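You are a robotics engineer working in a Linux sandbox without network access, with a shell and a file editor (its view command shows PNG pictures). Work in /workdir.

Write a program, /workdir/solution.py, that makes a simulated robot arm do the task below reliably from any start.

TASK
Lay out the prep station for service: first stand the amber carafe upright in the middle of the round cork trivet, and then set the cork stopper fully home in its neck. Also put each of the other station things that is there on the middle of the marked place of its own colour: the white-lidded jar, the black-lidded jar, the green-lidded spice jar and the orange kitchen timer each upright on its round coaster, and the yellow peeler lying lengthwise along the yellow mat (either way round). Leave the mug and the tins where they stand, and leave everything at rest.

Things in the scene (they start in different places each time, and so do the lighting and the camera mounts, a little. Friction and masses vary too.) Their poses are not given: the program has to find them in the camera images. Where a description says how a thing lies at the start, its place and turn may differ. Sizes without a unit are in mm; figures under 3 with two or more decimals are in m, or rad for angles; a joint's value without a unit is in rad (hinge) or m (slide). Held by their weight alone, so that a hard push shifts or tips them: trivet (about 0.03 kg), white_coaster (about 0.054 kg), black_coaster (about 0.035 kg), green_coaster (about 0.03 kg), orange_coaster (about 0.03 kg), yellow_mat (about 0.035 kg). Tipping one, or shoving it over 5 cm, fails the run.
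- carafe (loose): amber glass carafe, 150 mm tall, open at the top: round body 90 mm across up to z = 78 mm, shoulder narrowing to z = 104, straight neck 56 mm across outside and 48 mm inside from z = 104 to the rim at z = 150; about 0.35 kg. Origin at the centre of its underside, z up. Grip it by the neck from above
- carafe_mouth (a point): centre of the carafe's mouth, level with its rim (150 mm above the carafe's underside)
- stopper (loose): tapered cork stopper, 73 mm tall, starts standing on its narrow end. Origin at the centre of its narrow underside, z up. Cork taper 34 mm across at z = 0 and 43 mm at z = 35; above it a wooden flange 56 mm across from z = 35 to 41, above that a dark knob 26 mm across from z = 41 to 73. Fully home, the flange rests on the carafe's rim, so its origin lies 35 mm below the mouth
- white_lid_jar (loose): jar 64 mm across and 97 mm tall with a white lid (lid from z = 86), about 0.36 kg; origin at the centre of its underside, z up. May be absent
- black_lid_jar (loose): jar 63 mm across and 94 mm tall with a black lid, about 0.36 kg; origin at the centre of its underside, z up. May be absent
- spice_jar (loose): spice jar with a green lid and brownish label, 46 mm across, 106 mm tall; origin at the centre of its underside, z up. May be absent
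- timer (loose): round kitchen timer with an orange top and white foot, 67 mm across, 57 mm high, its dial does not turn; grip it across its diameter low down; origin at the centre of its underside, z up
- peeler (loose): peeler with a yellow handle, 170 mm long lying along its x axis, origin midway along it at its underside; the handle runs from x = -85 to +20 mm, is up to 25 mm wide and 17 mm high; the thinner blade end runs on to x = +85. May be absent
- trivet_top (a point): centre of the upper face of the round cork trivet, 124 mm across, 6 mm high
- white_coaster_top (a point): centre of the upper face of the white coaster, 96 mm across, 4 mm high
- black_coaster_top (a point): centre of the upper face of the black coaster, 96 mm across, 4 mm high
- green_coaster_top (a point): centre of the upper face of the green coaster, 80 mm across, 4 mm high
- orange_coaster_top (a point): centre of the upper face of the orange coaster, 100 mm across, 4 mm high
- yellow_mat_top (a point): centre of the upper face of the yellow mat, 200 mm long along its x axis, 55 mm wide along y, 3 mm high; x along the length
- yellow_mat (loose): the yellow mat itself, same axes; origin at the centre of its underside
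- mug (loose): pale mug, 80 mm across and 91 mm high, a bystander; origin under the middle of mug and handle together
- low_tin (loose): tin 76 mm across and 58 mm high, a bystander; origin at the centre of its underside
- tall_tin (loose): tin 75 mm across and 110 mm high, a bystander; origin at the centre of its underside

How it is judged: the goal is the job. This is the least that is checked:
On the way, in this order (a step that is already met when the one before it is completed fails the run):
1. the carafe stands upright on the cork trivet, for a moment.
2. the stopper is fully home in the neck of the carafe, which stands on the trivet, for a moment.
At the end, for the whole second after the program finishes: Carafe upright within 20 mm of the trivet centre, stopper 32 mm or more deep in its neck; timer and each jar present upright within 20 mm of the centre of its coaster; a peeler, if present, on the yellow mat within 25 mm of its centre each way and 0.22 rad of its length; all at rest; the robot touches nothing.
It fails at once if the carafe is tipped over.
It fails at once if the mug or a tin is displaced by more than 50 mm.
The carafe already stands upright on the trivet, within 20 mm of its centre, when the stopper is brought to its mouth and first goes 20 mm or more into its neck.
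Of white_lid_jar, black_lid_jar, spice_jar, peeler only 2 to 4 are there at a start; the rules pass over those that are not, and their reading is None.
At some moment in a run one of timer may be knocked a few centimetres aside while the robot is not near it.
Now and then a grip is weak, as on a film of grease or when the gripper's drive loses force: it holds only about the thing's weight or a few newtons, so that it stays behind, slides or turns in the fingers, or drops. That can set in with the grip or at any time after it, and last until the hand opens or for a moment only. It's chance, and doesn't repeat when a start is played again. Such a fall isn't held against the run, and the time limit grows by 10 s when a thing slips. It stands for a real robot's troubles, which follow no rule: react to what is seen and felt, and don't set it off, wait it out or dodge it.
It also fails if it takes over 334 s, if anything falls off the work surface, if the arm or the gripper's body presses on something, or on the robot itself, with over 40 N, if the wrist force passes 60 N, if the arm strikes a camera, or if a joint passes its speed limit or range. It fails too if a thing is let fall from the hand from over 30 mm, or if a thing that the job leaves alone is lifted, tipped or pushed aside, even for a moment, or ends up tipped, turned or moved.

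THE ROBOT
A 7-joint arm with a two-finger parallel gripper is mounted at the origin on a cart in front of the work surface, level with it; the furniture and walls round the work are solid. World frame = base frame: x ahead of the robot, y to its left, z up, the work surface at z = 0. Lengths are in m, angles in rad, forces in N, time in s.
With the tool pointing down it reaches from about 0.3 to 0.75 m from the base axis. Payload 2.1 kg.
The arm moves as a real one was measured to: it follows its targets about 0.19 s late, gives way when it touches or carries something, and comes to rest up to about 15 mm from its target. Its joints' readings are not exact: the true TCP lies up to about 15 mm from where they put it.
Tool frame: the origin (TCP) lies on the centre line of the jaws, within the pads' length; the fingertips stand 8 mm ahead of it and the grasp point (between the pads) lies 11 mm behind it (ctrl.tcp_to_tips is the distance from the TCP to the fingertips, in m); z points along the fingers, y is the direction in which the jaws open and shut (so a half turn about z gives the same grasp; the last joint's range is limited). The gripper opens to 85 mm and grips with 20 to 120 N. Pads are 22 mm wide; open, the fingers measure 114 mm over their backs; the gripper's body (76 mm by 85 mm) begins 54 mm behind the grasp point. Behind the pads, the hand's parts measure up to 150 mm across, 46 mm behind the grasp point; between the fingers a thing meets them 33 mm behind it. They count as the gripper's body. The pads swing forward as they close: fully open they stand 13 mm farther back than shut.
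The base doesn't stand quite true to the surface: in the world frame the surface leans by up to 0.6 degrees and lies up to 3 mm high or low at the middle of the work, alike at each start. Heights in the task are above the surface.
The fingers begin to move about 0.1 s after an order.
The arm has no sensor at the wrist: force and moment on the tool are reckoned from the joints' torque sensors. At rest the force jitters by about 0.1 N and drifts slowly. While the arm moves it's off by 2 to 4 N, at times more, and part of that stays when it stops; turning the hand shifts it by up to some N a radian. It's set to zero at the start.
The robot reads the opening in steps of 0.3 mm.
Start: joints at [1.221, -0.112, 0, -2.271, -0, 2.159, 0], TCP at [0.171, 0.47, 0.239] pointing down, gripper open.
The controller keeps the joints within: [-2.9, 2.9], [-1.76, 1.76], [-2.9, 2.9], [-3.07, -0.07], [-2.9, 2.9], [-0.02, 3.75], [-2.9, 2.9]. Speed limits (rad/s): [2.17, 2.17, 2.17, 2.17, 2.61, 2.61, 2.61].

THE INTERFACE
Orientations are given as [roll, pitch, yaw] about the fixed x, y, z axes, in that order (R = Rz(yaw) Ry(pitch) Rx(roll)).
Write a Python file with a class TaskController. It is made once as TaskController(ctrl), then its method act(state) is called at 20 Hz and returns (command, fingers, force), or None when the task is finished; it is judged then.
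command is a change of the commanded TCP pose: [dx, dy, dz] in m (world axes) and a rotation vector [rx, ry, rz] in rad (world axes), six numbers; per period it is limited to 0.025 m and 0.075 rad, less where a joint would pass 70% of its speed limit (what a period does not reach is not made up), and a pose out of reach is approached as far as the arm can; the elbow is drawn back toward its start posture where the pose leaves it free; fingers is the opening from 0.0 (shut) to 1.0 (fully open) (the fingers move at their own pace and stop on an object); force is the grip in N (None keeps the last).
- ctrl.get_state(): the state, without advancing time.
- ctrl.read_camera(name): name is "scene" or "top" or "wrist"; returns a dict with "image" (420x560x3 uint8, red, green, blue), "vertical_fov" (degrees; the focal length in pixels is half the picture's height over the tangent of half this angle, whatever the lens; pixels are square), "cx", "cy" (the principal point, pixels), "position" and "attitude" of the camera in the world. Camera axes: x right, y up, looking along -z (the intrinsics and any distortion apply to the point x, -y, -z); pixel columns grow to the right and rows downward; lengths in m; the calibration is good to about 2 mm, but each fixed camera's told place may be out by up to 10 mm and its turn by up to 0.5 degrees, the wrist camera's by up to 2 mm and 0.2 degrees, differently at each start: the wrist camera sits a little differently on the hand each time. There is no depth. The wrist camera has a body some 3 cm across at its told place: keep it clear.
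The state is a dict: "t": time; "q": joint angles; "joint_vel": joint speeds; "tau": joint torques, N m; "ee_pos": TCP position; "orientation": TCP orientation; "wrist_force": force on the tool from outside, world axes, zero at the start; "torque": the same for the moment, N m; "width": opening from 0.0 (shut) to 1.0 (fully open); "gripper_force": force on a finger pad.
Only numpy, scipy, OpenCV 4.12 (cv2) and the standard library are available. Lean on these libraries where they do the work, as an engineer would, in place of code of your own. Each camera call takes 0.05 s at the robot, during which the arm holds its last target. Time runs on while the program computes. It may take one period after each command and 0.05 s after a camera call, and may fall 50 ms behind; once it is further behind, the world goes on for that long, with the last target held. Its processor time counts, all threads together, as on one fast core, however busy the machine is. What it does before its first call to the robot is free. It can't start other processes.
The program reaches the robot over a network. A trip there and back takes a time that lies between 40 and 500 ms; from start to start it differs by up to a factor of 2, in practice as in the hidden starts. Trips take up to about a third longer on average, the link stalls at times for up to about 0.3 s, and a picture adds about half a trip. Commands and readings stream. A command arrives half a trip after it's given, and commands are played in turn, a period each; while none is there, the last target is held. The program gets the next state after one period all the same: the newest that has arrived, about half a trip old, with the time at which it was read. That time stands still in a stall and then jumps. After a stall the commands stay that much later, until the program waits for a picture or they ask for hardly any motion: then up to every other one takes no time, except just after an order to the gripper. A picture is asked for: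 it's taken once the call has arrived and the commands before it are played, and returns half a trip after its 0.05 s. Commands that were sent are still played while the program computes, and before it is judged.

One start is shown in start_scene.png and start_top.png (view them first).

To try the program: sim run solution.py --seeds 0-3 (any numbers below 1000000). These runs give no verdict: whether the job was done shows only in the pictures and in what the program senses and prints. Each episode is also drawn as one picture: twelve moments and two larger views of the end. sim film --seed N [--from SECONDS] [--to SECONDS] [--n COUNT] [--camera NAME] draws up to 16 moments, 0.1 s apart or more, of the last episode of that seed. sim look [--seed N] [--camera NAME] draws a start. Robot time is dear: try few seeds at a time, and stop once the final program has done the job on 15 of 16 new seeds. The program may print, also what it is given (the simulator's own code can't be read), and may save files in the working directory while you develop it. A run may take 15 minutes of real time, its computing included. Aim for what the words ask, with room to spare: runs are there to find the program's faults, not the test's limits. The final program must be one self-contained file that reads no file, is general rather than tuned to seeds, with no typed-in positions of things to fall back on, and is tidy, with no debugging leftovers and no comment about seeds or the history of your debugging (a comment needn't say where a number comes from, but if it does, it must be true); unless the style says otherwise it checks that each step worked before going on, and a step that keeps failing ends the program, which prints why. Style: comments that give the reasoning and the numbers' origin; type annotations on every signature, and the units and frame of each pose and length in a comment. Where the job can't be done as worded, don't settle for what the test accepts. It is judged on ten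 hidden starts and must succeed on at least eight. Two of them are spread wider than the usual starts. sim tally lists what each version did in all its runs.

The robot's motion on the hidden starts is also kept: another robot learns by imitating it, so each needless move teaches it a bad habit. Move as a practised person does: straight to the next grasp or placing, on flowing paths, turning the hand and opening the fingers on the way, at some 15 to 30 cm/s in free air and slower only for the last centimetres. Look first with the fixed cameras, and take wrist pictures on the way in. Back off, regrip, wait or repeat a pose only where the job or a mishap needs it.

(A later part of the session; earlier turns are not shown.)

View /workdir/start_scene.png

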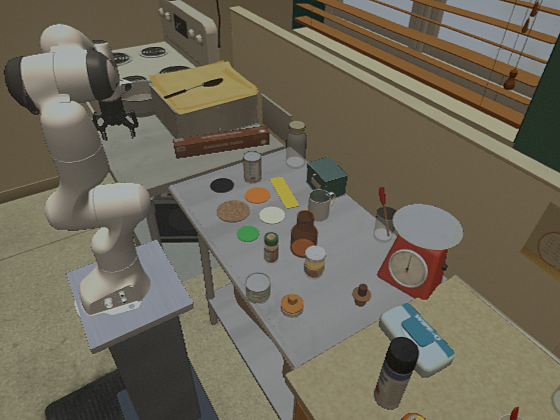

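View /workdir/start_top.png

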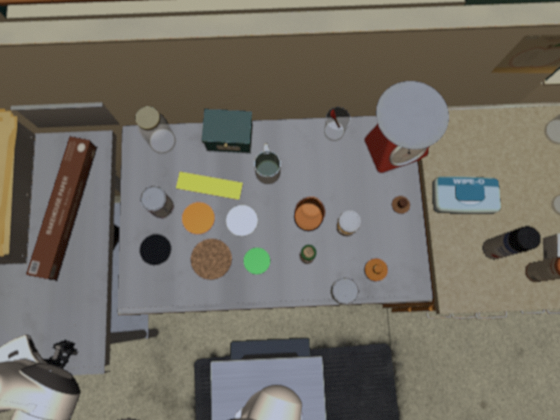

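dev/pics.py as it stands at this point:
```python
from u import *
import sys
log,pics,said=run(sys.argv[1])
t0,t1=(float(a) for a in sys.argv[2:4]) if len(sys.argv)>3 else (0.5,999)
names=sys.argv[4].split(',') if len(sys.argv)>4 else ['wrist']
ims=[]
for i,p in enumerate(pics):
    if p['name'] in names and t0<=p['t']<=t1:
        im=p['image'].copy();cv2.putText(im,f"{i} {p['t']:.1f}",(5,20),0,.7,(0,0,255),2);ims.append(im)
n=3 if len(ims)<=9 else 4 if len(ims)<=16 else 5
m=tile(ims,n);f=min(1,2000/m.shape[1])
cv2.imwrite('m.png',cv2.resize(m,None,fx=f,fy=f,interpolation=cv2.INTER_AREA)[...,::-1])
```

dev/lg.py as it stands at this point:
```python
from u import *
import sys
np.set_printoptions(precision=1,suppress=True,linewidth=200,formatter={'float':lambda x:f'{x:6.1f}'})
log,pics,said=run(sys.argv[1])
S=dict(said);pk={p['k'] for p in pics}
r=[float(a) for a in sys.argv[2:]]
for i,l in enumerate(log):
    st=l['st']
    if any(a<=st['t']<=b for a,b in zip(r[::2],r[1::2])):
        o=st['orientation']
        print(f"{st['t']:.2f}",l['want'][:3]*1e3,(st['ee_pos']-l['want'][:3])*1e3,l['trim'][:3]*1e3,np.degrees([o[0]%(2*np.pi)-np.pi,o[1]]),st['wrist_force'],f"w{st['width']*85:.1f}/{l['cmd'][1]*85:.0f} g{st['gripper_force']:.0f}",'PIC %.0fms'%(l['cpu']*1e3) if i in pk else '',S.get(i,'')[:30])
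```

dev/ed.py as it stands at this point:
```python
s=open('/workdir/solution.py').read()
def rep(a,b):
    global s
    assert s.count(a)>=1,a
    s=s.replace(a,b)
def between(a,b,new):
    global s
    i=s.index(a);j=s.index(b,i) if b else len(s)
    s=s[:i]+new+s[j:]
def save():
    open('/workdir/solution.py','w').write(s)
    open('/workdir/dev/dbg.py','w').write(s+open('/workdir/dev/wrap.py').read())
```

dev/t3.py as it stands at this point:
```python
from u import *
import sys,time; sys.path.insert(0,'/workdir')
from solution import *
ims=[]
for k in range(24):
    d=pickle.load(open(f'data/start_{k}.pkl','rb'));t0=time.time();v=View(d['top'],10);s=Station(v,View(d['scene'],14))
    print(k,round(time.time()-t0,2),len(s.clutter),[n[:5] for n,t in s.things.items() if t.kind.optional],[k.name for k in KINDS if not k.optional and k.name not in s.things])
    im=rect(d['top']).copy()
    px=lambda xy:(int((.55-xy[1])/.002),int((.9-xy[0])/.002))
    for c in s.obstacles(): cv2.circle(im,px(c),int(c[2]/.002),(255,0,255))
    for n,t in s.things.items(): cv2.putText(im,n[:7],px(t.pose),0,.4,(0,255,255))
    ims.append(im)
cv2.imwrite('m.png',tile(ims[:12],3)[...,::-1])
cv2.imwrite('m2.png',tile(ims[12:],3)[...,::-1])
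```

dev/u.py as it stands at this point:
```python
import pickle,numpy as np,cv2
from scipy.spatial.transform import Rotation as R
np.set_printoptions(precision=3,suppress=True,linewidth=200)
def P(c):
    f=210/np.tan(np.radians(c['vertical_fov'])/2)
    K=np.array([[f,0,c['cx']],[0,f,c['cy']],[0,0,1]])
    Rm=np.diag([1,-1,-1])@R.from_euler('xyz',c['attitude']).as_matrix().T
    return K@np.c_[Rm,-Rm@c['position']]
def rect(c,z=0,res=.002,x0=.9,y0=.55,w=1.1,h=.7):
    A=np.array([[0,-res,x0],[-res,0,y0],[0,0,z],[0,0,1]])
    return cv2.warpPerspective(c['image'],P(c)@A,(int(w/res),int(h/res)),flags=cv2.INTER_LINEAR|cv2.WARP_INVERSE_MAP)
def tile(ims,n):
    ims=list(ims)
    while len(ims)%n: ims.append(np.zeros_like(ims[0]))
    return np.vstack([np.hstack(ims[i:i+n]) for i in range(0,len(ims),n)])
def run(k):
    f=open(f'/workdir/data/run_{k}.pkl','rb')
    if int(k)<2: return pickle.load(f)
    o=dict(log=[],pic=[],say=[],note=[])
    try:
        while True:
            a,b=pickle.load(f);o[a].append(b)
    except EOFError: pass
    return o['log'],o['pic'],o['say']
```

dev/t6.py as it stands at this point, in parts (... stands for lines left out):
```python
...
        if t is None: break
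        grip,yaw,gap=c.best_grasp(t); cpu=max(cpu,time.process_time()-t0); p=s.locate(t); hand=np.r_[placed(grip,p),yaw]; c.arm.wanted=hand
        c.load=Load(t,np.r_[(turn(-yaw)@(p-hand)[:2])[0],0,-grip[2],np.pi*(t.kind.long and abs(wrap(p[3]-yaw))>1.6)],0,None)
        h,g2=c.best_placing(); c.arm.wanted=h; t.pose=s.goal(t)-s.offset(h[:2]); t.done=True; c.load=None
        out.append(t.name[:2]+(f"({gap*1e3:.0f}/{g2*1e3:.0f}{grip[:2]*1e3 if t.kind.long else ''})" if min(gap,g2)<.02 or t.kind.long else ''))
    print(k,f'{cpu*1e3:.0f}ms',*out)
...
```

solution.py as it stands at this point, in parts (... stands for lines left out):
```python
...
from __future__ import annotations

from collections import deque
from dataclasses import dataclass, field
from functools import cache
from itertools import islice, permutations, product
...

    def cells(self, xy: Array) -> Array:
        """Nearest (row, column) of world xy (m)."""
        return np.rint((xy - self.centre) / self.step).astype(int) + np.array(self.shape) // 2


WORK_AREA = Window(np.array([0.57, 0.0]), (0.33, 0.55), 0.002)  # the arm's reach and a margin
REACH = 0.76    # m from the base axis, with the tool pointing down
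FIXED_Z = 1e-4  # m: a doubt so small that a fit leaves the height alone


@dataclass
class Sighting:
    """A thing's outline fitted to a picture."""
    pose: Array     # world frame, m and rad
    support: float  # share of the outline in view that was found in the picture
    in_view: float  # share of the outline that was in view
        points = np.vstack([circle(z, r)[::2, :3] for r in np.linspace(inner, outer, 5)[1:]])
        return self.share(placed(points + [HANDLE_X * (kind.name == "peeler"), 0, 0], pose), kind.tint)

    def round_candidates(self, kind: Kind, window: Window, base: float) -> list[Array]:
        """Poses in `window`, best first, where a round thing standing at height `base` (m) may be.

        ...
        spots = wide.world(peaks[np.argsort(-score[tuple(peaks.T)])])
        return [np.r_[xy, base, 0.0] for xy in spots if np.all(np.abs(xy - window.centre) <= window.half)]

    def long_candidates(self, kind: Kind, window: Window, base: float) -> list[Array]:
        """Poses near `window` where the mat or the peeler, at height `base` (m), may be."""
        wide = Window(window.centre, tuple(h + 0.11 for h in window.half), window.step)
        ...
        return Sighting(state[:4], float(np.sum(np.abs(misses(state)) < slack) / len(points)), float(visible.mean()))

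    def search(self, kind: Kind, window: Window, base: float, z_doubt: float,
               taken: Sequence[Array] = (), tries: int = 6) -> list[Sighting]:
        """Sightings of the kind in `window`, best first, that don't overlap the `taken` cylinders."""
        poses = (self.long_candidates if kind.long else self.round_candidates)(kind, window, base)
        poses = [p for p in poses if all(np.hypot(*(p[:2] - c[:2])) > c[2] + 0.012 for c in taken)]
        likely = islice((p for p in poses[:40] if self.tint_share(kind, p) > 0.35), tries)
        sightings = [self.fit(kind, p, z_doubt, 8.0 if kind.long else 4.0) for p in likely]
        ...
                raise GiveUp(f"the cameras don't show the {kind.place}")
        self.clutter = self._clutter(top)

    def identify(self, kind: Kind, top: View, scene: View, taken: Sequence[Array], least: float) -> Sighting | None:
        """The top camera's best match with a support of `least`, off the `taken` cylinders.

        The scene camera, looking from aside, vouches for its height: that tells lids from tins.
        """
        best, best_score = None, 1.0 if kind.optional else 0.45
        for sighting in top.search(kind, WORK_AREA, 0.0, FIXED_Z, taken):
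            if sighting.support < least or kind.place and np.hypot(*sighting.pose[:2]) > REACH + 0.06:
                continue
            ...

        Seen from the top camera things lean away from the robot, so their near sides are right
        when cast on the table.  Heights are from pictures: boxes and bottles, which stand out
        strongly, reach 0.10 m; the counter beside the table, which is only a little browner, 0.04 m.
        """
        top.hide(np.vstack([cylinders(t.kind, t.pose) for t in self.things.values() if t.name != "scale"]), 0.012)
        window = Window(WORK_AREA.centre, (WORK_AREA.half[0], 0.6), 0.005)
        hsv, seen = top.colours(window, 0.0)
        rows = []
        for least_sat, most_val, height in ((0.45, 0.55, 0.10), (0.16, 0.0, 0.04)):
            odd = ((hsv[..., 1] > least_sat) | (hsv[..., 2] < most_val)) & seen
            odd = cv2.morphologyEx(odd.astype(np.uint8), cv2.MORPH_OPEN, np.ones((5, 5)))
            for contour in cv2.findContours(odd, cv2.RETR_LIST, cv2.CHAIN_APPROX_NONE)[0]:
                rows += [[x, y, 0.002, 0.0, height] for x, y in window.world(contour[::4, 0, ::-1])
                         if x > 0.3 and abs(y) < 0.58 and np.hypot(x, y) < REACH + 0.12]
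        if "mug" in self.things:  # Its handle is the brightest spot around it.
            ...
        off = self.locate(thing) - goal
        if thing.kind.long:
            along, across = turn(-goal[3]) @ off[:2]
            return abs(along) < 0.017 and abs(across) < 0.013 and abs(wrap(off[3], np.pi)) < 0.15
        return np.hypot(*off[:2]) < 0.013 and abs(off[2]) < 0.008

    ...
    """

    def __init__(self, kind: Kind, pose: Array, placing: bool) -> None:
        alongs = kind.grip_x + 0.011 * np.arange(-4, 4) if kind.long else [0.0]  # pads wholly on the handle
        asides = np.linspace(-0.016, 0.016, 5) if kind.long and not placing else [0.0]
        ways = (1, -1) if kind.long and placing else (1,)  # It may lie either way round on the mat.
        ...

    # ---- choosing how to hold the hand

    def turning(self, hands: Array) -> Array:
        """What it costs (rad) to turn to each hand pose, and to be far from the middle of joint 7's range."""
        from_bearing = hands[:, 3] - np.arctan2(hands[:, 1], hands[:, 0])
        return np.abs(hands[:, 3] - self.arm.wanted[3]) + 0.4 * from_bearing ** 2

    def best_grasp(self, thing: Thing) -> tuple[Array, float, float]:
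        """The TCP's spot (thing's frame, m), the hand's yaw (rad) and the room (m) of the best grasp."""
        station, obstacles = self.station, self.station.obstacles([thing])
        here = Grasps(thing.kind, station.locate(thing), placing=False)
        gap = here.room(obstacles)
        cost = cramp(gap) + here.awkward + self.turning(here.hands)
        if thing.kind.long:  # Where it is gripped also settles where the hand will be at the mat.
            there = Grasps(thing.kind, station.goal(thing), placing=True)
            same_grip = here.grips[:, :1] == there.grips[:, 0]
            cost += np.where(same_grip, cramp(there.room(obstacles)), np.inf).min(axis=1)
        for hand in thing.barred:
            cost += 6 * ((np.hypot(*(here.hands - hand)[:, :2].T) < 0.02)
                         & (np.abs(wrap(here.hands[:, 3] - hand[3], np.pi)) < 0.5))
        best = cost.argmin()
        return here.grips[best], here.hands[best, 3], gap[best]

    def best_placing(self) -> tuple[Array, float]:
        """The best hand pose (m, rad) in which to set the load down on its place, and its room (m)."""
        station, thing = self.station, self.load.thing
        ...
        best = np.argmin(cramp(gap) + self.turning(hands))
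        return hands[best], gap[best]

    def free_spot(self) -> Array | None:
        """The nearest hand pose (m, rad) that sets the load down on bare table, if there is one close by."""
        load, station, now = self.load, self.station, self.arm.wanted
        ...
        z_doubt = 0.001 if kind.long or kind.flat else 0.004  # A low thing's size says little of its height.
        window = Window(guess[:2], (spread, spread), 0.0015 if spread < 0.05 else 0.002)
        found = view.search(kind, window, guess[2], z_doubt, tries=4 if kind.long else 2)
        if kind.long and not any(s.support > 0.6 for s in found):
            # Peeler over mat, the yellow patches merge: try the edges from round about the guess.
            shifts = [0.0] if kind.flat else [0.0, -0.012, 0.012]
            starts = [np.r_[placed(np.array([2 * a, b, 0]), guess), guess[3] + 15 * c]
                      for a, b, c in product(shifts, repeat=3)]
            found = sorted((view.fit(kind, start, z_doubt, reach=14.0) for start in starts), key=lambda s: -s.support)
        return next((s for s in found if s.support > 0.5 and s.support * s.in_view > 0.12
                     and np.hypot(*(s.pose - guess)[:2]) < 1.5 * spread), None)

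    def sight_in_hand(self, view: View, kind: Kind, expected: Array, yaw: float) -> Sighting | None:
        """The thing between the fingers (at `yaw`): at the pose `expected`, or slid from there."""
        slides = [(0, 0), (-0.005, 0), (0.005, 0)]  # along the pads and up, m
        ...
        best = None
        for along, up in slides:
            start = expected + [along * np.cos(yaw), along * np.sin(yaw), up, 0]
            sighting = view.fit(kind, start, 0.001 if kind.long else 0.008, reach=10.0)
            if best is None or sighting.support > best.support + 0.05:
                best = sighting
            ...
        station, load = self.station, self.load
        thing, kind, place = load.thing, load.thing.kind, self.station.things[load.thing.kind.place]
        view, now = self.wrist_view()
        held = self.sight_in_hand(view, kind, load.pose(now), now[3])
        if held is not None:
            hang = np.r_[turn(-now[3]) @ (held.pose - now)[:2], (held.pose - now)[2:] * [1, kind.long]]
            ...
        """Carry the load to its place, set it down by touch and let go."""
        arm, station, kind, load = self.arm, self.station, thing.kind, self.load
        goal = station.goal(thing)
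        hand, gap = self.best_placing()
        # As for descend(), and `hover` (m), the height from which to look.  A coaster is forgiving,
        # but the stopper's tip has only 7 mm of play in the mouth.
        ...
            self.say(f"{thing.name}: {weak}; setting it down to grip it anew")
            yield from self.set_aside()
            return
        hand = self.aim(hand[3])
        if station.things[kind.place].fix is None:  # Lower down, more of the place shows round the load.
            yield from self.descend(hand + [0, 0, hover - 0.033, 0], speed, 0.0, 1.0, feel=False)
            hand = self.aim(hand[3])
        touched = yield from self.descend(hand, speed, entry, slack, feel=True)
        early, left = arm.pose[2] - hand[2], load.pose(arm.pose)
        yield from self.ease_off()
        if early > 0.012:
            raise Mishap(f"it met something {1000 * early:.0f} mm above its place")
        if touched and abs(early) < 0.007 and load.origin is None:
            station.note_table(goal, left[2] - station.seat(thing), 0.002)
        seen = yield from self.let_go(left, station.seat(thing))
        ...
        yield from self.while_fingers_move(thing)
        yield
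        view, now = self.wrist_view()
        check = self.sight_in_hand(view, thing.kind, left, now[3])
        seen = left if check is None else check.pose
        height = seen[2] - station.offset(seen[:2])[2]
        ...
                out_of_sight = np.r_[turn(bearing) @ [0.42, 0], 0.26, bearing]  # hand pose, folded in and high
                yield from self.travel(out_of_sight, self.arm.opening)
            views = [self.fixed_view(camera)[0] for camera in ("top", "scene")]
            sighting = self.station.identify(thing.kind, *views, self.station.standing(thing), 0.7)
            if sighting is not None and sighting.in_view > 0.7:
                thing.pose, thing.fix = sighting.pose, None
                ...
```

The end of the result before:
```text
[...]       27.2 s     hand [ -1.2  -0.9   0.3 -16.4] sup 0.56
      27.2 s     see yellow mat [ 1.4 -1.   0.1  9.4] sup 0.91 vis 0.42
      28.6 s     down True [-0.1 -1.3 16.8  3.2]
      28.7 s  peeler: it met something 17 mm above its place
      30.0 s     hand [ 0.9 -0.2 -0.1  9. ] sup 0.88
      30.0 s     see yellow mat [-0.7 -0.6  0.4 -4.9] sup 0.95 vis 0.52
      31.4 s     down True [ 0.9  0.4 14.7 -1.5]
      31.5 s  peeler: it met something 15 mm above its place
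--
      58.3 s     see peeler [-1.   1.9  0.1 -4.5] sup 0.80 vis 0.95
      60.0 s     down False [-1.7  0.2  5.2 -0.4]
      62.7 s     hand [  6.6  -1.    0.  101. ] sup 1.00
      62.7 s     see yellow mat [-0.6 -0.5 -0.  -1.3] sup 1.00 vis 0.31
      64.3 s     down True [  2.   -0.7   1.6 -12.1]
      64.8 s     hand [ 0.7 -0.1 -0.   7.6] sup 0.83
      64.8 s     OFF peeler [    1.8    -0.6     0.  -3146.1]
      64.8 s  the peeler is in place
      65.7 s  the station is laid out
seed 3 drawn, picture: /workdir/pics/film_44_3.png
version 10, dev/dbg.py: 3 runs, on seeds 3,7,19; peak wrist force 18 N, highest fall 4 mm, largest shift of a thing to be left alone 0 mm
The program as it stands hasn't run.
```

```bash
cd /workdir; python3 dev/pics.py 14 44 62 wrist; cp m.png a.png;  python3 dev/pics.py 16 22 34.5 wrist; cp m.png b.png; python3 dev/pics.py 15 58 66 wrist; python3 dev/lg.py 16 23 24.2 27.6 28.9 31 31.6 33.2 34
```

View /workdir/a.png

View /workdir/b.png

View /workdir/m.png

```text
23.01 [ 631.6 -322.7   16.8] [  -3.7    2.1   27.3] [   3.0   -2.4   -2.4] [  -0.0   -0.1] [   0.3    0.5   -0.5] w60.1/60 g0  
23.05 [ 631.6 -322.7   16.4] [  -3.9    2.1   21.1] [   3.4   -2.6   -2.4] [  -0.0   -0.2] [  -1.9   -0.1   -0.1] w60.1/60 g0  
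23.10 [ 631.6 -322.7   16.4] [  -3.9    2.1   14.3] [   3.7   -2.8   -2.4] [   0.0   -0.2] [  -0.5    0.2    0.8] w60.1/60 g0  
23.15 [ 631.6 -322.7   16.4] [  -3.8    2.2    8.7] [   3.7   -2.8   -2.4] [   0.1   -0.2] [   0.3    1.8   -0.6] w60.1/0 g0     down False [-3.8  2.2  8.7 
23.21 [ 631.6 -322.7   16.4] [  -3.4    2.3    3.7] [   3.7   -2.8   -2.4] [   0.1   -0.3] [   0.6    0.7   -1.3] w60.1/0 g0 PIC 33ms 
23.46 [ 631.6 -322.7   16.4] [   0.8    0.1   -1.0] [   3.7   -2.8   -2.4] [  -0.1    0.1] [  -3.1    0.8   -0.7] w48.3/0 g0  
23.52 [ 631.6 -322.7   16.4] [   2.0   -0.1    0.0] [   3.7   -2.8   -2.4] [  -0.2    0.2] [  -1.1    0.0   -1.4] w39.3/0 g0  
23.57 [ 631.6 -322.7   16.4] [   2.8   -0.5    0.8] [   3.7   -2.8   -2.4] [  -0.3    0.2] [  -0.9    0.9   -1.3] w32.0/0 g0  
23.60 [ 631.6 -322.7   16.4] [   3.2   -0.7    1.1] [   3.7   -2.8   -2.4] [  -0.4    0.2] [   0.4    0.8   -0.7] w26.7/0 g1  
23.66 [ 631.6 -322.7   16.4] [   3.7   -1.0    1.7] [   3.7   -2.8   -2.4] [  -0.4    0.3] [   1.0    0.5   -0.3] w21.2/0 g29  
23.72 [ 631.6 -322.7   16.7] [   3.6   -1.2    1.2] [   3.7   -2.8   -2.4] [  -0.4    0.3] [   1.3    0.7    2.9] w21.2/0 g31  
23.77 [ 631.6 -322.7   17.7] [   3.7   -1.2    0.2] [   3.7   -2.8   -2.4] [  -0.4    0.3] [   1.0    0.8    1.8] w21.2/0 g30  
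23.82 [ 631.6 -322.7   20.0] [   3.7   -1.3   -2.1] [   3.7   -2.8   -2.4] [  -0.4    0.3] [   0.4    1.3    2.8] w21.2/0 g31  
23.87 [ 631.6 -322.7   23.7] [   3.7   -1.2   -5.8] [   3.7   -2.8   -2.4] [  -0.4    0.3] [  -0.2    1.5    3.3] w21.2/0 g31  
23.92 [ 631.6 -322.7   29.0] [   3.7   -1.3  -11.1] [   3.7   -2.8   -2.4] [  -0.4    0.3] [  -1.0    2.0    3.6] w21.2/0 g31  
23.95 [ 631.4 -322.4   35.7] [   3.8   -1.5  -17.8] [   3.7   -2.8   -2.4] [  -0.4    0.2] [  -1.6    2.0    3.7] w21.2/0 g32  
24.02 [ 630.9 -321.4   43.6] [   4.3   -2.5  -25.7] [   3.7   -2.8   -2.4] [  -0.4    0.2] [  -1.4    1.6    2.1] w21.2/0 g31  
24.07 [ 629.9 -319.3   52.3] [   5.4   -4.7  -34.4] [   3.7   -2.8   -2.4] [  -0.4    0.2] [  -0.6    1.0    0.3] w21.2/0 g30  
24.12 [ 628.1 -315.9   61.3] [   7.1   -8.2  -43.2] [   3.7   -2.8   -2.4] [  -0.4    0.2] [   1.1    0.4   -1.7] w21.2/0 g29  
24.16 [ 625.7 -310.9   70.0] [   9.2  -13.1  -51.8] [   3.7   -2.8   -2.4] [  -0.3    0.2] [   1.3    0.8   -2.0] w21.2/0 g29  
27.62 [ 717.5   91.2   50.6] [  -4.8   -3.4   20.4] [   4.3   -2.1   -2.4] [  -0.2   -0.1] [  -2.0   -1.1   -0.1] w21.2/0 g29  
27.68 [ 717.8   91.1   50.6] [  -4.4   -3.4   18.4] [   4.5   -1.8   -2.4] [  -0.2   -0.2] [  -2.1   -3.1    0.0] w21.2/0 g29  
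27.73 [ 717.9   91.1   50.6] [  -3.8   -3.4   16.7] [   4.7   -1.5   -2.4] [  -0.1   -0.2] [  -1.3   -2.7    0.4] w21.2/0 g29  
27.77 [ 717.9   91.1   50.6] [  -3.1   -3.3   14.1] [   4.8   -1.2   -2.4] [   0.0   -0.1] [  -2.5   -3.5    0.4] w21.2/0 g29  
27.81 [ 717.9   91.1   50.6] [  -2.7   -3.1   11.8] [   4.8   -0.9   -2.4] [   0.0   -0.1] [  -2.6   -2.2    1.9] w21.2/0 g29  
27.86 [ 717.9   91.1   50.6] [  -2.5   -2.9    8.0] [   4.9   -0.6   -2.4] [   0.0   -0.1] [  -2.1   -1.5   -0.2] w21.2/0 g29  
27.86 [ 717.9   91.1   49.1] [  -2.5   -2.9    9.5] [   4.9   -0.3   -2.4] [   0.0   -0.1] [  -2.1   -1.5   -0.2] w21.2/0 g29  
27.97 [ 717.9   91.1   46.1] [  -2.5   -3.8    5.1] [   5.0   -0.0   -2.4] [  -0.2   -0.4] [  -2.1   -2.1   -0.4] w21.2/0 g29  
28.02 [ 717.9   91.1   41.6] [  -2.2   -4.0    7.5] [   5.1    0.4   -2.4] [  -0.2   -0.5] [  -1.9   -2.3   -0.9] w21.2/0 g29  
28.07 [ 717.9   91.1   36.3] [  -1.7   -4.1   11.7] [   5.2    0.7   -2.2] [  -0.2   -0.5] [  -2.5   -2.6   -0.3] w21.2/0 g29  
28.12 [ 717.9   91.1   31.9] [  -1.2   -4.1   15.6] [   5.2    1.1   -2.0] [  -0.2   -0.5] [  -3.0   -2.0    0.3] w21.2/0 g29  
28.17 [ 717.9   91.1   28.5] [  -0.6   -4.0   19.3] [   5.3    1.5   -1.9] [  -0.2   -0.5] [  -2.9   -2.1    0.8] w21.2/0 g29  
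28.22 [ 717.9   91.1   26.1] [  -0.1   -3.8   22.1] [   5.3    1.8   -1.9] [  -0.1   -0.5] [  -2.5   -1.1    0.4] w21.2/0 g29  
28.27 [ 717.9   91.1   24.9] [   0.5   -3.5   23.6] [   5.3    2.1   -1.9] [  -0.0   -0.4] [  -2.1   -1.5    0.8] w21.2/0 g29  
28.32 [ 717.9   91.1   23.6] [   0.9   -3.1   24.5] [   5.2    2.4   -1.9] [   0.1   -0.3] [  -1.0   -1.4    0.3] w21.2/0 g29  
28.37 [ 717.9   91.1   22.4] [   1.3   -2.7   24.4] [   5.1    2.6   -1.9] [   0.1   -0.3] [  -2.1   -1.9    0.4] w21.2/0 g29  
28.41 [ 717.9   91.1   21.1] [   1.4   -2.4   23.6] [   4.9    2.9   -1.9] [   0.2   -0.2] [  -2.2   -1.5    0.7] w21.2/0 g29  
28.46 [ 717.9   91.1   19.9] [   1.5   -2.1   21.5] [   4.8    3.0   -1.9] [   0.2   -0.1] [  -5.5   -1.9    3.3] w21.2/0 g29  
28.52 [ 717.9   91.1   18.6] [   0.3   -1.6   20.0] [   4.8    3.2   -1.9] [   0.0   -0.1] [ -12.9   -2.0   10.2] w21.2/0 g30  
28.57 [ 717.9   91.1   28.3] [  -0.1   -1.3    9.7] [   4.8    3.2   -1.9] [  -0.1   -0.1] [ -12.8   -1.5    9.3] w21.2/0 g30     down True [-0.1 -1.3 16.8  
28.62 [ 717.9   91.1   38.0] [  -0.3   -1.1   -0.2] [   4.8    3.2   -1.9] [  -0.1   -0.1] [ -11.8   -1.2   10.0] w21.2/0 g30  
28.68 [ 717.9   91.1   38.3] [  -0.4   -0.9   -0.7] [   4.8    3.2   -1.9] [  -0.1   -0.1] [ -11.6   -0.9   10.3] w21.2/0 g30  peeler: it met something 17 mm
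28.72 [ 718.1   91.1   39.5] [  -0.7   -0.6   -2.1] [   4.8    3.2   -1.9] [  -0.1   -0.1] [ -12.0   -1.5    9.4] w21.2/0 g30  
28.77 [ 718.2   91.1   42.1] [  -0.9   -0.5   -4.8] [   4.8    3.2   -1.9] [  -0.1   -0.1] [ -12.1   -0.9   10.0] w21.2/0 g30  
28.82 [ 718.2   91.1   46.3] [  -1.0   -0.2   -9.2] [   4.8    3.2   -1.9] [  -0.2   -0.0] [ -12.1   -1.0   10.0] w21.2/0 g30  
28.88 [ 718.2   91.1   51.9] [  -1.1   -0.0  -15.0] [   4.8    3.2   -1.9] [  -0.2   -0.0] [  -8.2   -1.2    3.0] w21.2/0 g30  
31.02 [ 716.5   90.7   31.9] [   2.4    0.2   15.1] [  -0.1    3.0   -0.8] [  -0.1   -0.0] [  -1.5   -1.9   -0.8] w21.2/0 g30  
31.08 [ 716.5   90.7   28.5] [   2.5    0.3   18.4] [  -0.3    3.0   -0.6] [  -0.0   -0.0] [  -1.3   -1.9   -1.0] w21.2/0 g30  
31.13 [ 716.5   90.7   26.2] [   2.5    0.4   20.4] [  -0.6    3.0   -0.6] [   0.0    0.0] [  -0.6   -1.9   -0.6] w21.2/0 g30  
31.18 [ 716.5   90.7   24.9] [   2.3    0.4   20.8] [  -0.8    2.9   -0.6] [   0.0    0.0] [  -0.4   -2.2    0.1] w21.2/0 g30  
31.23 [ 716.5   90.7   23.7] [   2.1    0.4   20.6] [  -1.0    2.9   -0.6] [   0.1    0.0] [  -1.3   -1.6    0.8] w21.2/0 g30  
31.28 [ 716.5   90.7   22.4] [   1.7    0.4   18.9] [  -1.1    2.8   -0.6] [   0.1    0.1] [  -2.3   -1.6    1.2] w21.2/0 g30  
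31.33 [ 716.5   90.7   21.2] [   1.3    0.4   16.8] [  -1.2    2.8   -0.6] [   0.1    0.1] [  -2.6   -1.3    1.5] w21.2/0 g30  
31.38 [ 716.5   90.7   19.9] [   0.9    0.3   16.1] [  -1.3    2.8   -0.6] [   0.1    0.0] [  -9.9   -1.8    9.0] w21.2/0 g31  
31.43 [ 716.5   90.7   27.9] [   0.9    0.4    8.0] [  -1.3    2.8   -0.6] [   0.2   -0.0] [  -6.8   -1.9    5.9] w21.2/0 g31     down True [ 0.9  0.4 14.7 -
31.48 [ 716.5   90.7   35.9] [   0.5    0.5   -0.3] [  -1.3    2.8   -0.6] [   0.1   -0.0] [  -7.9   -1.7    6.2] w21.2/0 g31  
31.52 [ 716.6   90.7   36.3] [   0.1    0.6   -1.0] [  -1.3    2.8   -0.6] [   0.1   -0.0] [  -7.2   -2.4    5.5] w21.2/0 g31  peeler: it met something 15 mm
31.57 [ 716.6   90.7   37.6] [  -0.5    0.7   -3.1] [  -1.3    2.8   -0.6] [   0.0   -0.0] [  -8.3   -1.9    7.0] w21.2/0 g31  
33.24 [ 717.1   90.7   48.8] [  -2.2   -0.2   25.8] [  -0.9    2.8   -0.5] [  -0.1    0.0] [  -0.3   -1.4   -0.1] w21.2/0 g31  
33.29 [ 717.3   90.8   42.4] [  -2.4   -0.3   29.8] [  -0.7    2.8   -0.5] [  -0.1    0.0] [  -1.4   -1.0    0.5] w21.2/0 g31  
33.34 [ 717.3   90.8   36.9] [  -2.5   -0.4   33.2] [  -0.5    2.8   -0.5] [  -0.1   -0.0] [  -0.5   -1.6    1.0] w21.2/0 g31  
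33.38 [ 717.3   90.8   32.4] [  -2.4   -0.3   35.8] [  -0.4    2.8   -0.5] [  -0.1   -0.0] [  -0.7   -1.6   -0.4] w21.2/0 g31  
33.44 [ 717.3   90.8   28.9] [  -2.1   -0.2   35.8] [  -0.2    2.9   -0.5] [  -0.0   -0.1] [  -1.9   -1.7    0.8] w21.2/0 g31  
33.49 [ 717.3   90.8   26.3] [  -1.9   -0.1   34.3] [  -0.1    2.9   -0.5] [   0.0   -0.1] [  -2.9   -1.7    0.1] w21.2/0 g31  
33.52 [ 717.3   90.8   25.0] [  -1.9    0.1   32.5] [  -0.0    2.8   -0.5] [   0.0   -0.1] [  -2.6   -2.9   -1.1] w21.2/0 g31  
33.59 [ 717.3   90.8   23.7] [  -1.9    0.3   26.3] [   0.1    2.8   -0.5] [   0.1   -0.2] [  -1.9   -1.7   -0.7] w21.2/0 g31  
33.63 [ 717.3   90.8   22.5] [  -2.1    0.4   22.5] [   0.3    2.8   -0.5] [   0.1   -0.2] [  -2.0   -0.9    0.3] w21.2/0 g31  
33.69 [ 717.3   90.8   21.2] [  -2.6    0.4   16.6] [   0.5    2.7   -0.5] [   0.0   -0.2] [  -2.2   -2.3   -0.7] w21.2/0 g31  
33.73 [ 717.3   90.8   20.0] [  -2.9    0.3   13.2] [   0.7    2.7   -0.5] [  -0.0   -0.2] [  -1.8   -1.9   -0.9] w21.2/0 g31  
33.77 [ 717.3   90.8   18.7] [  -4.0    0.3   12.2] [   0.7    2.7   -0.5] [  -0.2   -0.3] [ -12.1   -2.4    8.3] w21.2/0 g30  
33.84 [ 717.3   90.8   24.6] [  -4.5    0.9    5.9] [   0.7    2.7   -0.5] [  -0.2   -0.3] [ -11.0   -2.8    6.5] w21.2/0 g31     down True [-4.5  0.9  9.3  
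33.88 [ 717.3   90.8   30.5] [  -4.6    0.9   -0.1] [   0.7    2.7   -0.5] [  -0.2   -0.3] [ -11.0   -3.4    6.9] w21.2/0 g31  
33.94 [ 717.3   90.8   30.5] [  -4.7    0.9   -0.1] [   0.7    2.7   -0.5] [  -0.3   -0.2] [ -10.7   -3.2    7.0] w21.2/44 g31  
33.99 [ 717.3   90.8   30.5] [  -4.7    0.9   -0.1] [   0.7    2.7   -0.5] [  -0.3   -0.2] [ -10.7   -3.0    7.1] w21.2/44 g31 PIC 22ms
```

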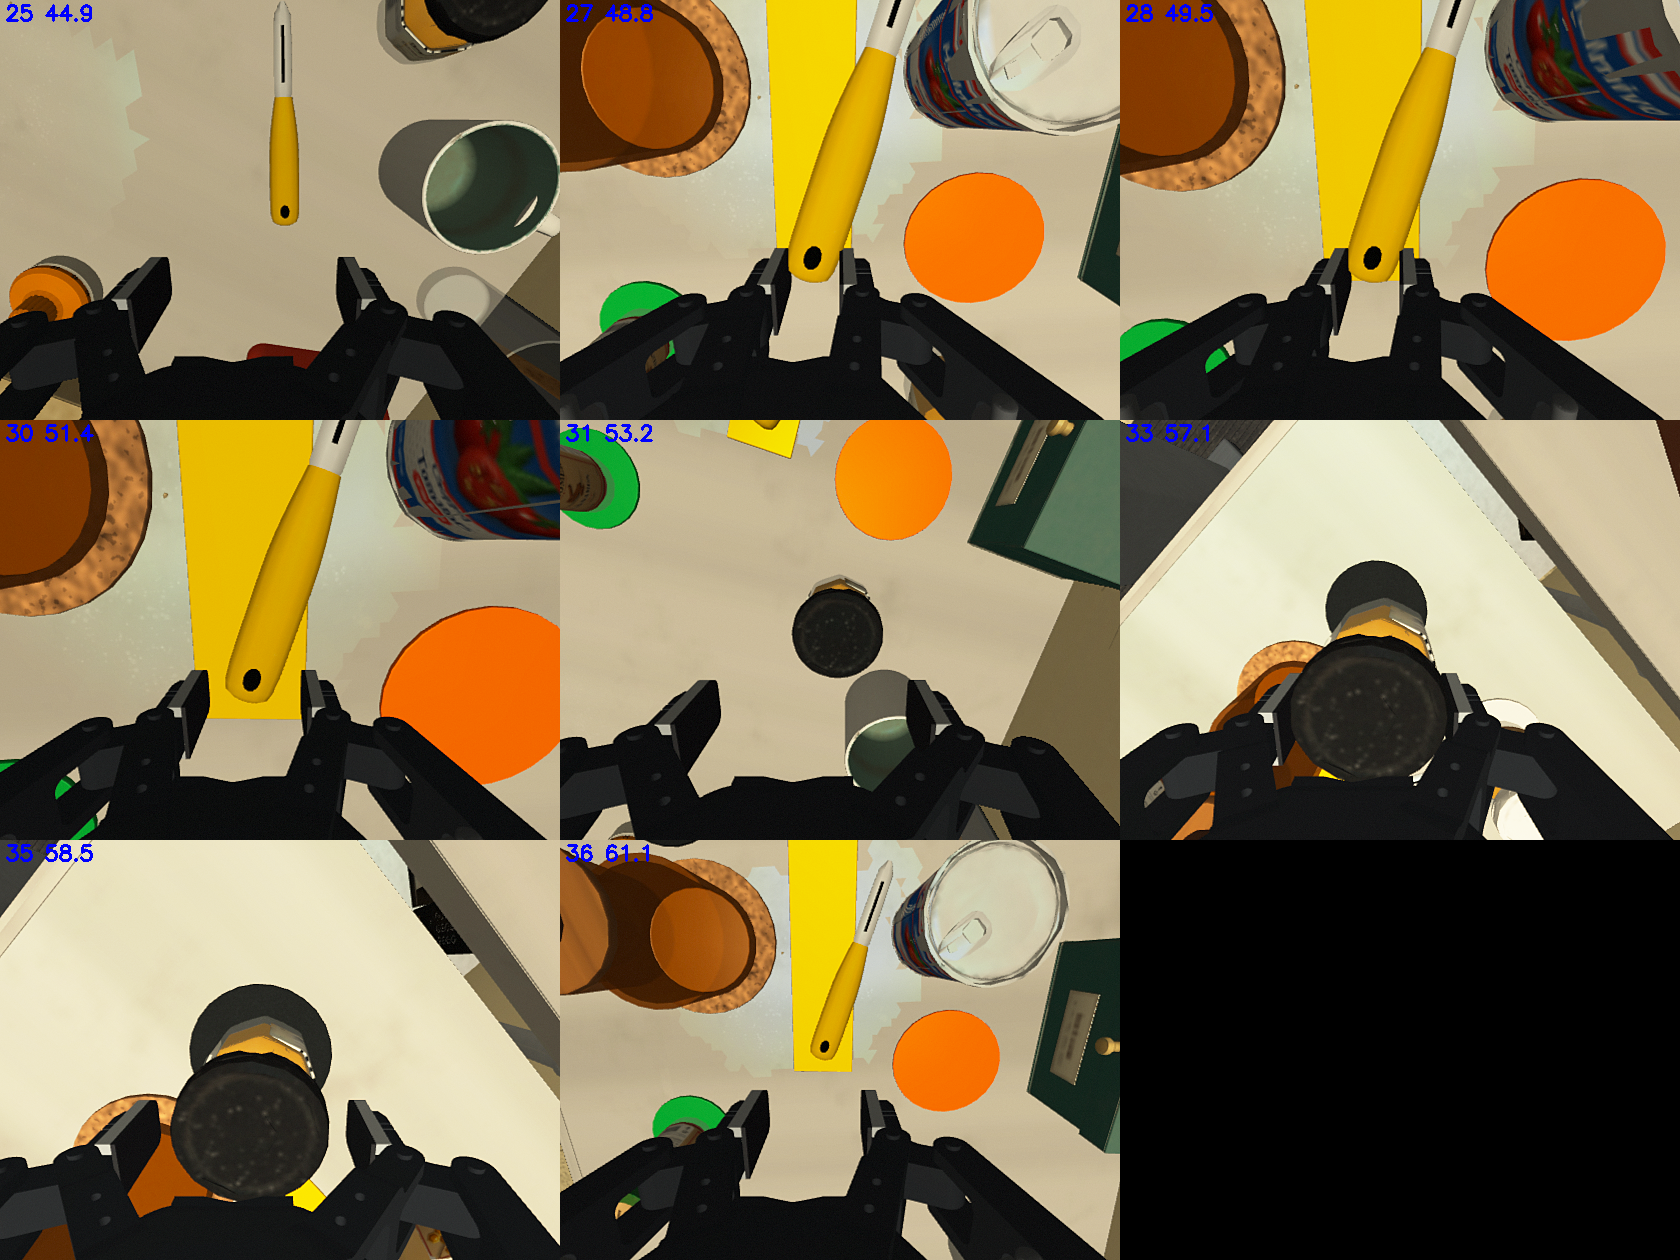

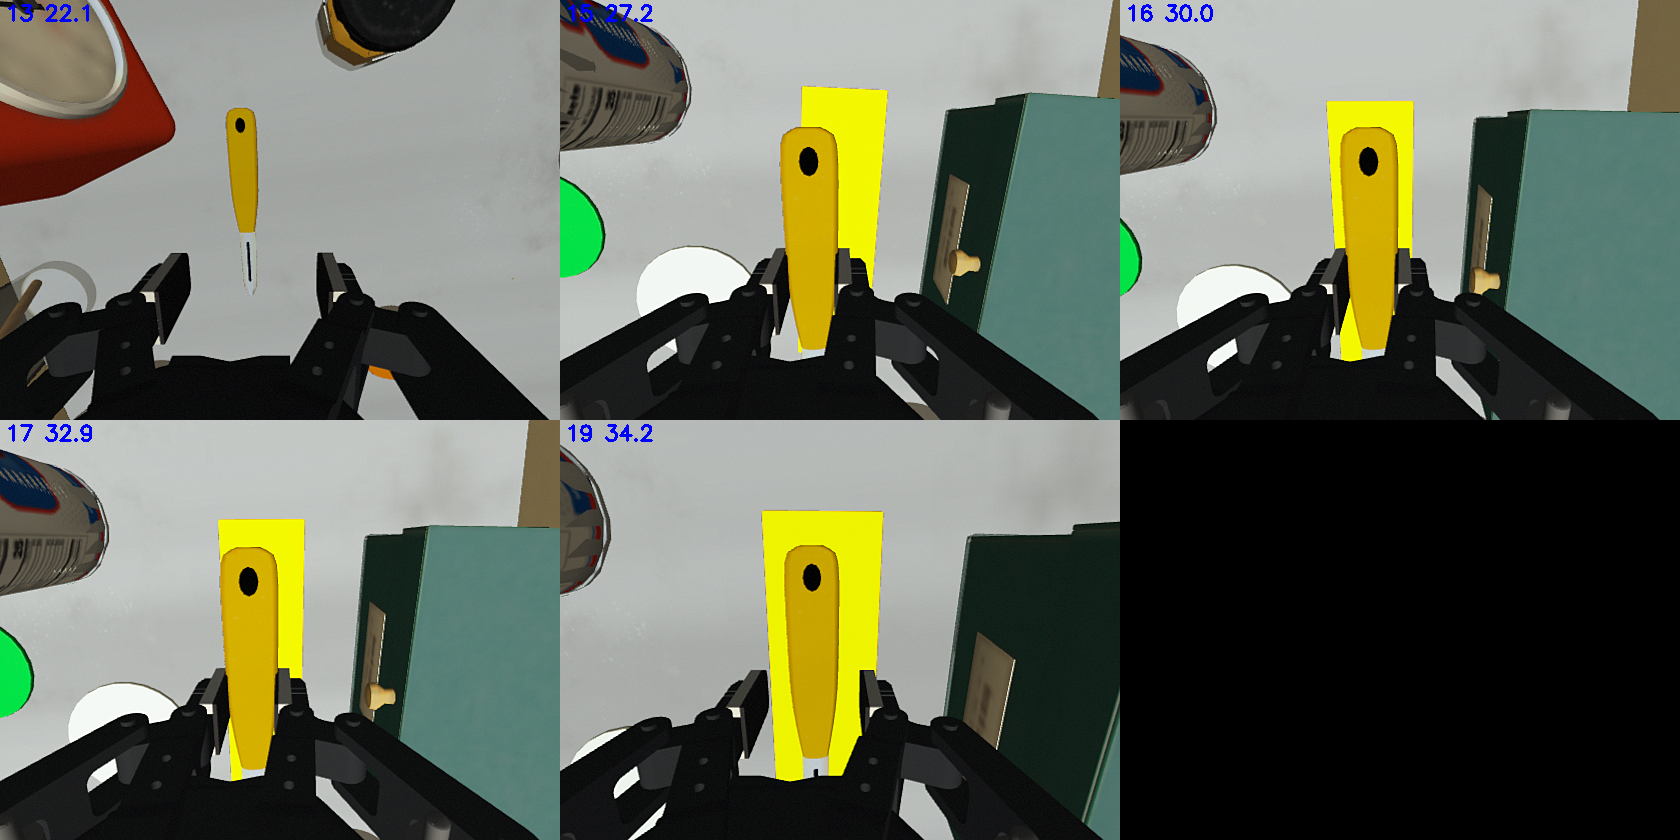

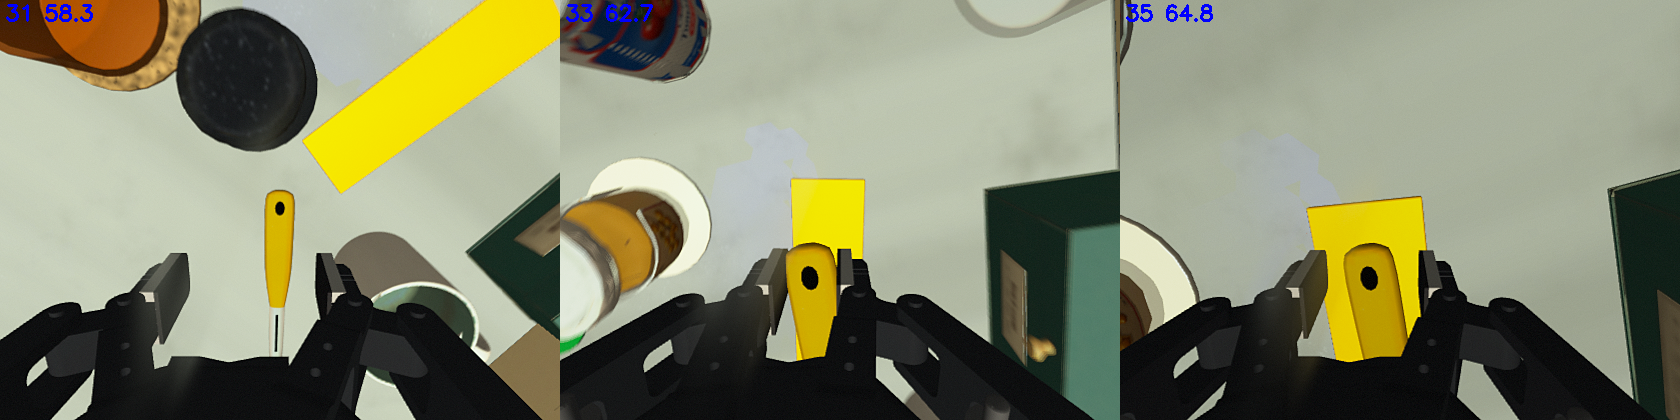

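```bash
cd /workdir/dev; python3 - <<'E'
from ed import *
between('''    def round_candidates(''','''    def long_candidates(''','''    def edge_candidates(self, kind: Kind, window: Window, base: float) -> list[Array]:
        """Poses in `window`, best first, where a thing standing at height `base` (m) may be.

        The edges, cast on each level of its outline, are correlated with the outline there.
        Directions enter as doubled angles: either contrast counts, and clutter averages to zero.
        """
        border = np.linalg.norm(kind.outline[:, :2], axis=1).max() + 2 * window.step
        wide = Window(window.centre, tuple(h + border for h in window.half), window.step)
        stencil = Window(np.zeros(2), (border, border), window.step)
        keep = self.sees(self.edges)
        edges, tangents = self.edges[keep], self.tangents[keep]
        yaws = np.linspace(-np.pi, np.pi, 64, endpoint=False) if kind.long else [0.0]
        scores = np.zeros((len(yaws), *wide.shape), np.float32)
        for z in np.unique(kind.outline[:, 2]):
            xy = self.cast(edges, base + z)
            votes = wide.votes(xy, self.cast(edges + tangents, base + z) - xy)
            outline = kind.outline[kind.outline[:, 2] == z]
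            for score, yaw in zip(scores, yaws):
                pattern = stencil.votes(outline[:, :2] @ turn(-yaw), outline[:, 3:5] @ turn(-yaw))
                score += sum(cv2.filter2D(a, -1, b) for a, b in zip(votes, pattern))
        score = scores.max(axis=0)
        peaks = np.argwhere((score == cv2.dilate(score, np.ones((9, 9)))) & (score > 0.35 * score.max()))
        poses = [np.r_[wide.world(cell), base, yaws[scores[:, cell[0], cell[1]].argmax()]]
                 for cell in peaks[np.argsort(-score[tuple(peaks.T)])]]
        return [pose for pose in poses if np.all(np.abs(pose[:2] - window.centre) <= window.half)]

''')
rep("def long_candidates(","def yellow_candidates(")
rep('''+ np.array(self.shape) // 2

''','''+ np.array(self.shape) // 2

    def votes(self, xy: Array, directions: Array) -> list[Array]:
        """Two images of the edge points at `xy` (m): cosine and sine of twice their direction, blurred."""
        cells = self.cells(xy)
        inside = np.all((cells >= 0) & (cells < self.shape), axis=1)
        along = directions[inside] @ [1, 1j]
        image = np.zeros(self.shape, np.complex64)
        np.add.at(image, tuple(cells[inside].T), along ** 2 / np.abs(along))  # weighted by their length
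        return [cv2.GaussianBlur(part.copy(), (0, 0), 0.9) for part in (image.real, image.imag)]

''')
between('''               taken: Sequence[Array] = (), tries''','''        poses = [p for p in poses if all''','''               taken: Sequence[Array] = (), tries: int = 6, thorough: bool = False) -> list[Sighting]:
        """Sightings of the kind in `window`, best first, that don't overlap the `taken` cylinders.

        Colour finds a long thing quickest; but over the mat the peeler needs a `thorough` search.
        """
        candidates = self.yellow_candidates if kind.long and not thorough else self.edge_candidates
        poses = candidates(kind, window, base)
''')
rep('''taken: Sequence[Array], least: float) -> Sighting | None:
        """The top camera's best match with a support of `least`, off the `taken` cylinders.''','''taken: Sequence[Array], least: float,
                 thorough: bool = False) -> Sighting | None:
        """The top camera's best match with a support of `least`, off the `taken` cylinders.''')
rep("top.search(kind, WORK_AREA, 0.0, FIXED_Z, taken):","top.search(kind, WORK_AREA, 0.0, FIXED_Z, taken, thorough=thorough):")
rep("self.station.standing(thing), 0.7)","self.station.standing(thing), 0.7, thorough=True)")
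between('''        if kind.long and not any(s.support > 0.6''','''        return next((s for s in found''','''        if kind.long and not any(s.support > 0.65 for s in found):  # One over the other, the yellows merge.
            if kind.flat:
                found = [view.fit(kind, guess, z_doubt, reach=14.0)]
            else:
                found = view.search(kind, replace(window, step=0.0025), guess[2], z_doubt, tries=4, thorough=True)
''')
rep("import dataclass, field","import dataclass, field, replace")
between('''    def sight_in_hand(''','''            sighting = view.fit(kind, start, 0.001''','''    def sight_in_hand(self, view: View, kind: Kind, expected: Array, hand: Array) -> Sighting | None:
        """The thing between the fingers of the hand at the pose `hand`: at the pose `expected`, or near it."""
        moves = [(0, 0, 0), (-0.005, 0, 0), (0.005, 0, 0)]  # slid along the pads and up (m), pivoted (rad)
        if kind.long:
            moves += [(0, 0, side * pivot) for pivot in (0.1, 0.2, 0.3, 0.4) for side in (1, -1)]
        else:
            moves += [(0, up, 0) for up in (-0.006, 0.006, -0.013, 0.013, -0.02)]
        best = None
        for along, up, pivot in moves:
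            xy = hand[:2] + turn(pivot) @ (expected - hand)[:2] + turn(hand[3]) @ [along, 0]
            start = np.r_[xy, expected[2:] + [up, pivot]]
''')
rep("load.pose(now), now[3])","load.pose(now), now)")
rep("thing.kind, left, now[3])","thing.kind, left, now)")
rep("alongs = kind.grip_x + 0.011 * np.arange(-4, 4) if kind.long else [0.0]  # pads wholly on the handle",
    "alongs = kind.grip_x + 0.011 * np.arange(-3, 4) if kind.long else [0.0]  # short of its rounded end")
rep('''strongly, reach 0.10 m; the counter beside the table, which is only a little browner, 0.04 m.''','''strongly, reach 0.10 m and have knobs of up to 16 mm; the counter beside the table, which
        is only a little browner, reaches 0.04 m.''')
rep("for least_sat, most_val, height in ((0.45, 0.55, 0.10), (0.16, 0.0, 0.04)):","for least_sat, most_val, radius, height in ((0.45, 0.55, 0.016, 0.10), (0.16, 0.0, 0.002, 0.04)):")
rep("[[x, y, 0.002, 0.0, height]","[[x, y, radius, 0.0, height]")
rep("return abs(along) < 0.017 and abs(across) < 0.013 and","return max(abs(along), abs(across)) < 0.017 and")
between('''    def turning(self''','''    def best_grasp(''','''    def bother(self, thing: Thing, hands: Array) -> Array:
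        """The cost, as for cramp(), of each hand pose for the thing: the turning it takes, how far it
        is from the middle of joint 7's range, and how like it is to one where the way was barred."""
        from_bearing = hands[:, 3] - np.arctan2(hands[:, 1], hands[:, 0])
        cost = np.abs(hands[:, 3] - self.arm.wanted[3]) + 0.4 * from_bearing ** 2
        for barred in thing.barred:
            off = hands - barred
            cost += 8 * np.exp(-(np.hypot(*off[:, :2].T) / 0.012) ** 2 - (wrap(off[:, 3], np.pi) / 0.5) ** 2)
        return cost

''')
rep("self.turning(here.hands)","self.bother(thing, here.hands)")
between('''        for hand in thing.barred:
            cost += 6''','''        best = cost.argmin()''','')
between('''    def best_placing(''','''    def free_spot(''','''    def best_placing(self) -> tuple[Array, Array, float]:
        """The best hand pose (m, rad) in which to set the load down, its shift (m) and its room (m).

        The shift is from the middle of the place.  Only the peeler, and only where the hand would
        not fit otherwise, is laid a little across from it, though still wholly on the mat.
        """
        station, thing = self.station, self.load.thing
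        goal = station.goal(thing)
        acrosses = np.linspace(-0.012, 0.012, 5) if thing.kind.long else [0.0]
        across, yaws = np.transpose(list(product(acrosses, hand_yaws(thing.kind, goal))))
        shifts = np.outer(across, [-np.sin(goal[3]), np.cos(goal[3]), 0, 0])
        hands = np.array([self.load.hand_for(goal, yaw) for yaw in yaws]) + shifts
        gap = room(hand_parts(jaws(thing.kind)), hands, station.obstacles([thing, station.things[thing.kind.place]]))
        best = np.argmin(cramp(gap) + 400 * np.abs(across) + self.bother(thing, hands))
        return hands[best], shifts[best], gap[best]

''')
rep("hand, gap = self.best_placing()","hand, shift, gap = self.best_placing()")
rep("hand = self.aim(hand[3])","hand = self.aim(hand[3]) + shift")
rep('''        if early > 0.012:
''','''        if early > 0.012:
            thing.barred.append(hand)
''')
save()
E
cd ..; sed -i 's/h,g2=c.best_placing()/h,sh,g2=c.best_placing();out+=[f"shift{np.linalg.norm(sh)*1e3:.0f}"]*bool(sh.any())/' dev/t6.py; python3 dev/t3.py | cut -c1-60; python3 dev/t6.py; python3 -m pyflakes solution.py;  awk 'length>120{print FILENAME": "FNR": "length}' solution.py
cat > dev/t7.py <<'E'
from u import *
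import sys,time,types; sys.path.insert(0,'/workdir')
from solution import *
np.set_printoptions(precision=1,suppress=True)
K={k.name:k for k in KINDS}
log,pics,said=run(14)
c=TaskController(None); c.station=s=Station(View(pics[0],10),View(pics[1],14))
st=log[0]['st'];tool=Rotation.from_euler("xyz",st["orientation"]);cam=Rotation.from_euler("xyz",pics[2]["attitude"])
c.tcp_in_camera=cam.inv().apply(st["ee_pos"]-pics[2]["position"]);c.tool_in_camera=cam.inv()*tool
def view(i,w):
    c.ctrl=types.SimpleNamespace(read_camera=lambda n:pics[i]); c.arm=types.SimpleNamespace(opening=w,wanted=log[pics[i]['k']]['want']); return c.wrist_view()
for i,w in ((27,.023),(28,.023),(30,.044)):
    v,now=view(i,w); e=np.r_[placed(np.array([-.072,0,-.011]),now),now[3]+np.pi]
    t0=time.time();r=c.sight_in_hand(v,K['peeler'],e,now);print(i,r and ((r.pose-e)*1e3,r.support),time.time()-t0)
p=s.things['peeler'];p.pose=e.copy();p.pose[2]=.003;p.fix=e[:2]
v,now=view(36,.044)
for sp in (.035,.11):
    t0=time.time();r=c.sight(v,p,sp);print(r and ((r.pose-e)*1e3,r.support),time.time()-t0)
for i in (37,39):
    t0=time.time();r=s.identify(K['peeler'],View(pics[i],10),View(pics[i+1],14),[],.7,True);print(r,time.time()-t0)
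E
python3 dev/t7.py
```

```text
0 1.11 127 ['black', 'white'] []
1 1.03 116 ['black', 'spice', 'white', 'peele'] []
2 1.05 128 ['black', 'spice', 'white', 'peele'] []
3 1.12 113 ['black', 'spice', 'white'] []
4 1.08 150 ['black', 'white'] []
5 1.13 131 ['black', 'white', 'peele'] []
6 0.99 104 ['spice', 'peele'] []
7 1.04 128 ['black', 'peele'] []
8 1.11 132 ['black', 'spice', 'white'] []
9 1.1 120 ['black', 'white'] []
10 1.19 116 ['black', 'spice', 'white', 'peele'] []
11 1.12 137 ['black', 'spice', 'white', 'peele'] []
12 1.08 126 ['black', 'spice', 'white', 'peele'] []
13 1.1 120 ['black', 'white', 'peele'] []
14 1.11 115 ['black', 'white'] []
15 1.13 115 ['black', 'spice', 'white', 'peele'] []
16 1.12 158 ['black', 'white', 'peele'] []
17 1.09 131 ['black', 'spice', 'white', 'peele'] []
18 1.13 112 ['black', 'spice', 'white', 'peele'] []
19 1.15 115 ['black', 'spice', 'white', 'peele'] []
20 1.02 82 ['black', 'white'] []
21 1.0 112 ['black', 'spice', 'white'] []
22 1.06 133 ['black', 'spice', 'white', 'peele'] []
23 1.12 119 ['black', 'spice', 'peele'] []
0 40ms ca st bl wh ti
1 29ms ca st wh sp bl pe(42/49[-28.   0.]) ti
2 29ms ca st sp wh bl pe(23/28[-61.  16.]) ti
3 78ms ca st bl wh sp ti
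4 45ms ca st bl wh ti
5 20ms ca st wh bl pe(86/29[-39.   0.]) ti
6 17ms ca st sp pe(34/15[-61.   0.]) ti
7 15ms ca st bl shift12 pe(26/6[-17.  16.]) ti
8 18ms ca st sp wh bl ti
9 49ms ca st bl wh ti
10 26ms ca st wh sp bl pe(44/15[-6.  0.]) ti
11 28ms ca st sp bl pe(73/56[-28.   0.]) wh ti
12 30ms ca st pe(42/21[-17.   0.]) bl wh sp ti
13 18ms ca st pe(57/22[-61.   0.]) bl wh ti
14 49ms ca st bl wh ti
15 29ms ca st pe(55/13[-28.   0.]) bl wh sp ti
16 20ms ca st wh pe(31/29[-28.   0.]) bl ti
17 29ms ca st sp wh pe(58/20[-50.   0.]) bl ti
18 25ms ca st wh pe(27/35[5. 0.]) sp bl ti
19 26ms ca st wh pe(4/36[-61. -16.]) sp bl ti
20 35ms ca st bl wh ti
21 66ms ca st wh bl sp ti
22 26ms ca st sp wh pe(85/21[-50.   0.]) bl ti
23 18ms ca st sp bl pe(96/35[-28.   0.]) ti
27 (array([  21.4,   -2.5,   -0. , -304.9]), 0.6708860759493671) 0.054825544357299805
28 (array([  21.9,   -1.8,   -0. , -304.6]), 0.7088607594936709) 0.041864633560180664
30 (array([  20.1,   -6.7,   -0.1, -311.8]), 0.627906976744186) 0.05165433883666992
(array([  25.1,    0.9,   -2.4, -351.3]), 0.7567567567567568) 0.16303372383117676
(array([  25.1,    0.9,   -2.4, -351.3]), 0.7567567567567568) 0.24657106399536133
None 1.7307946681976318
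Sighting(pose=array([0.6, 0.1, 0. , 1.2]), support=0.8558558558558559, in_view=1.0) 1.7378194332122803
```

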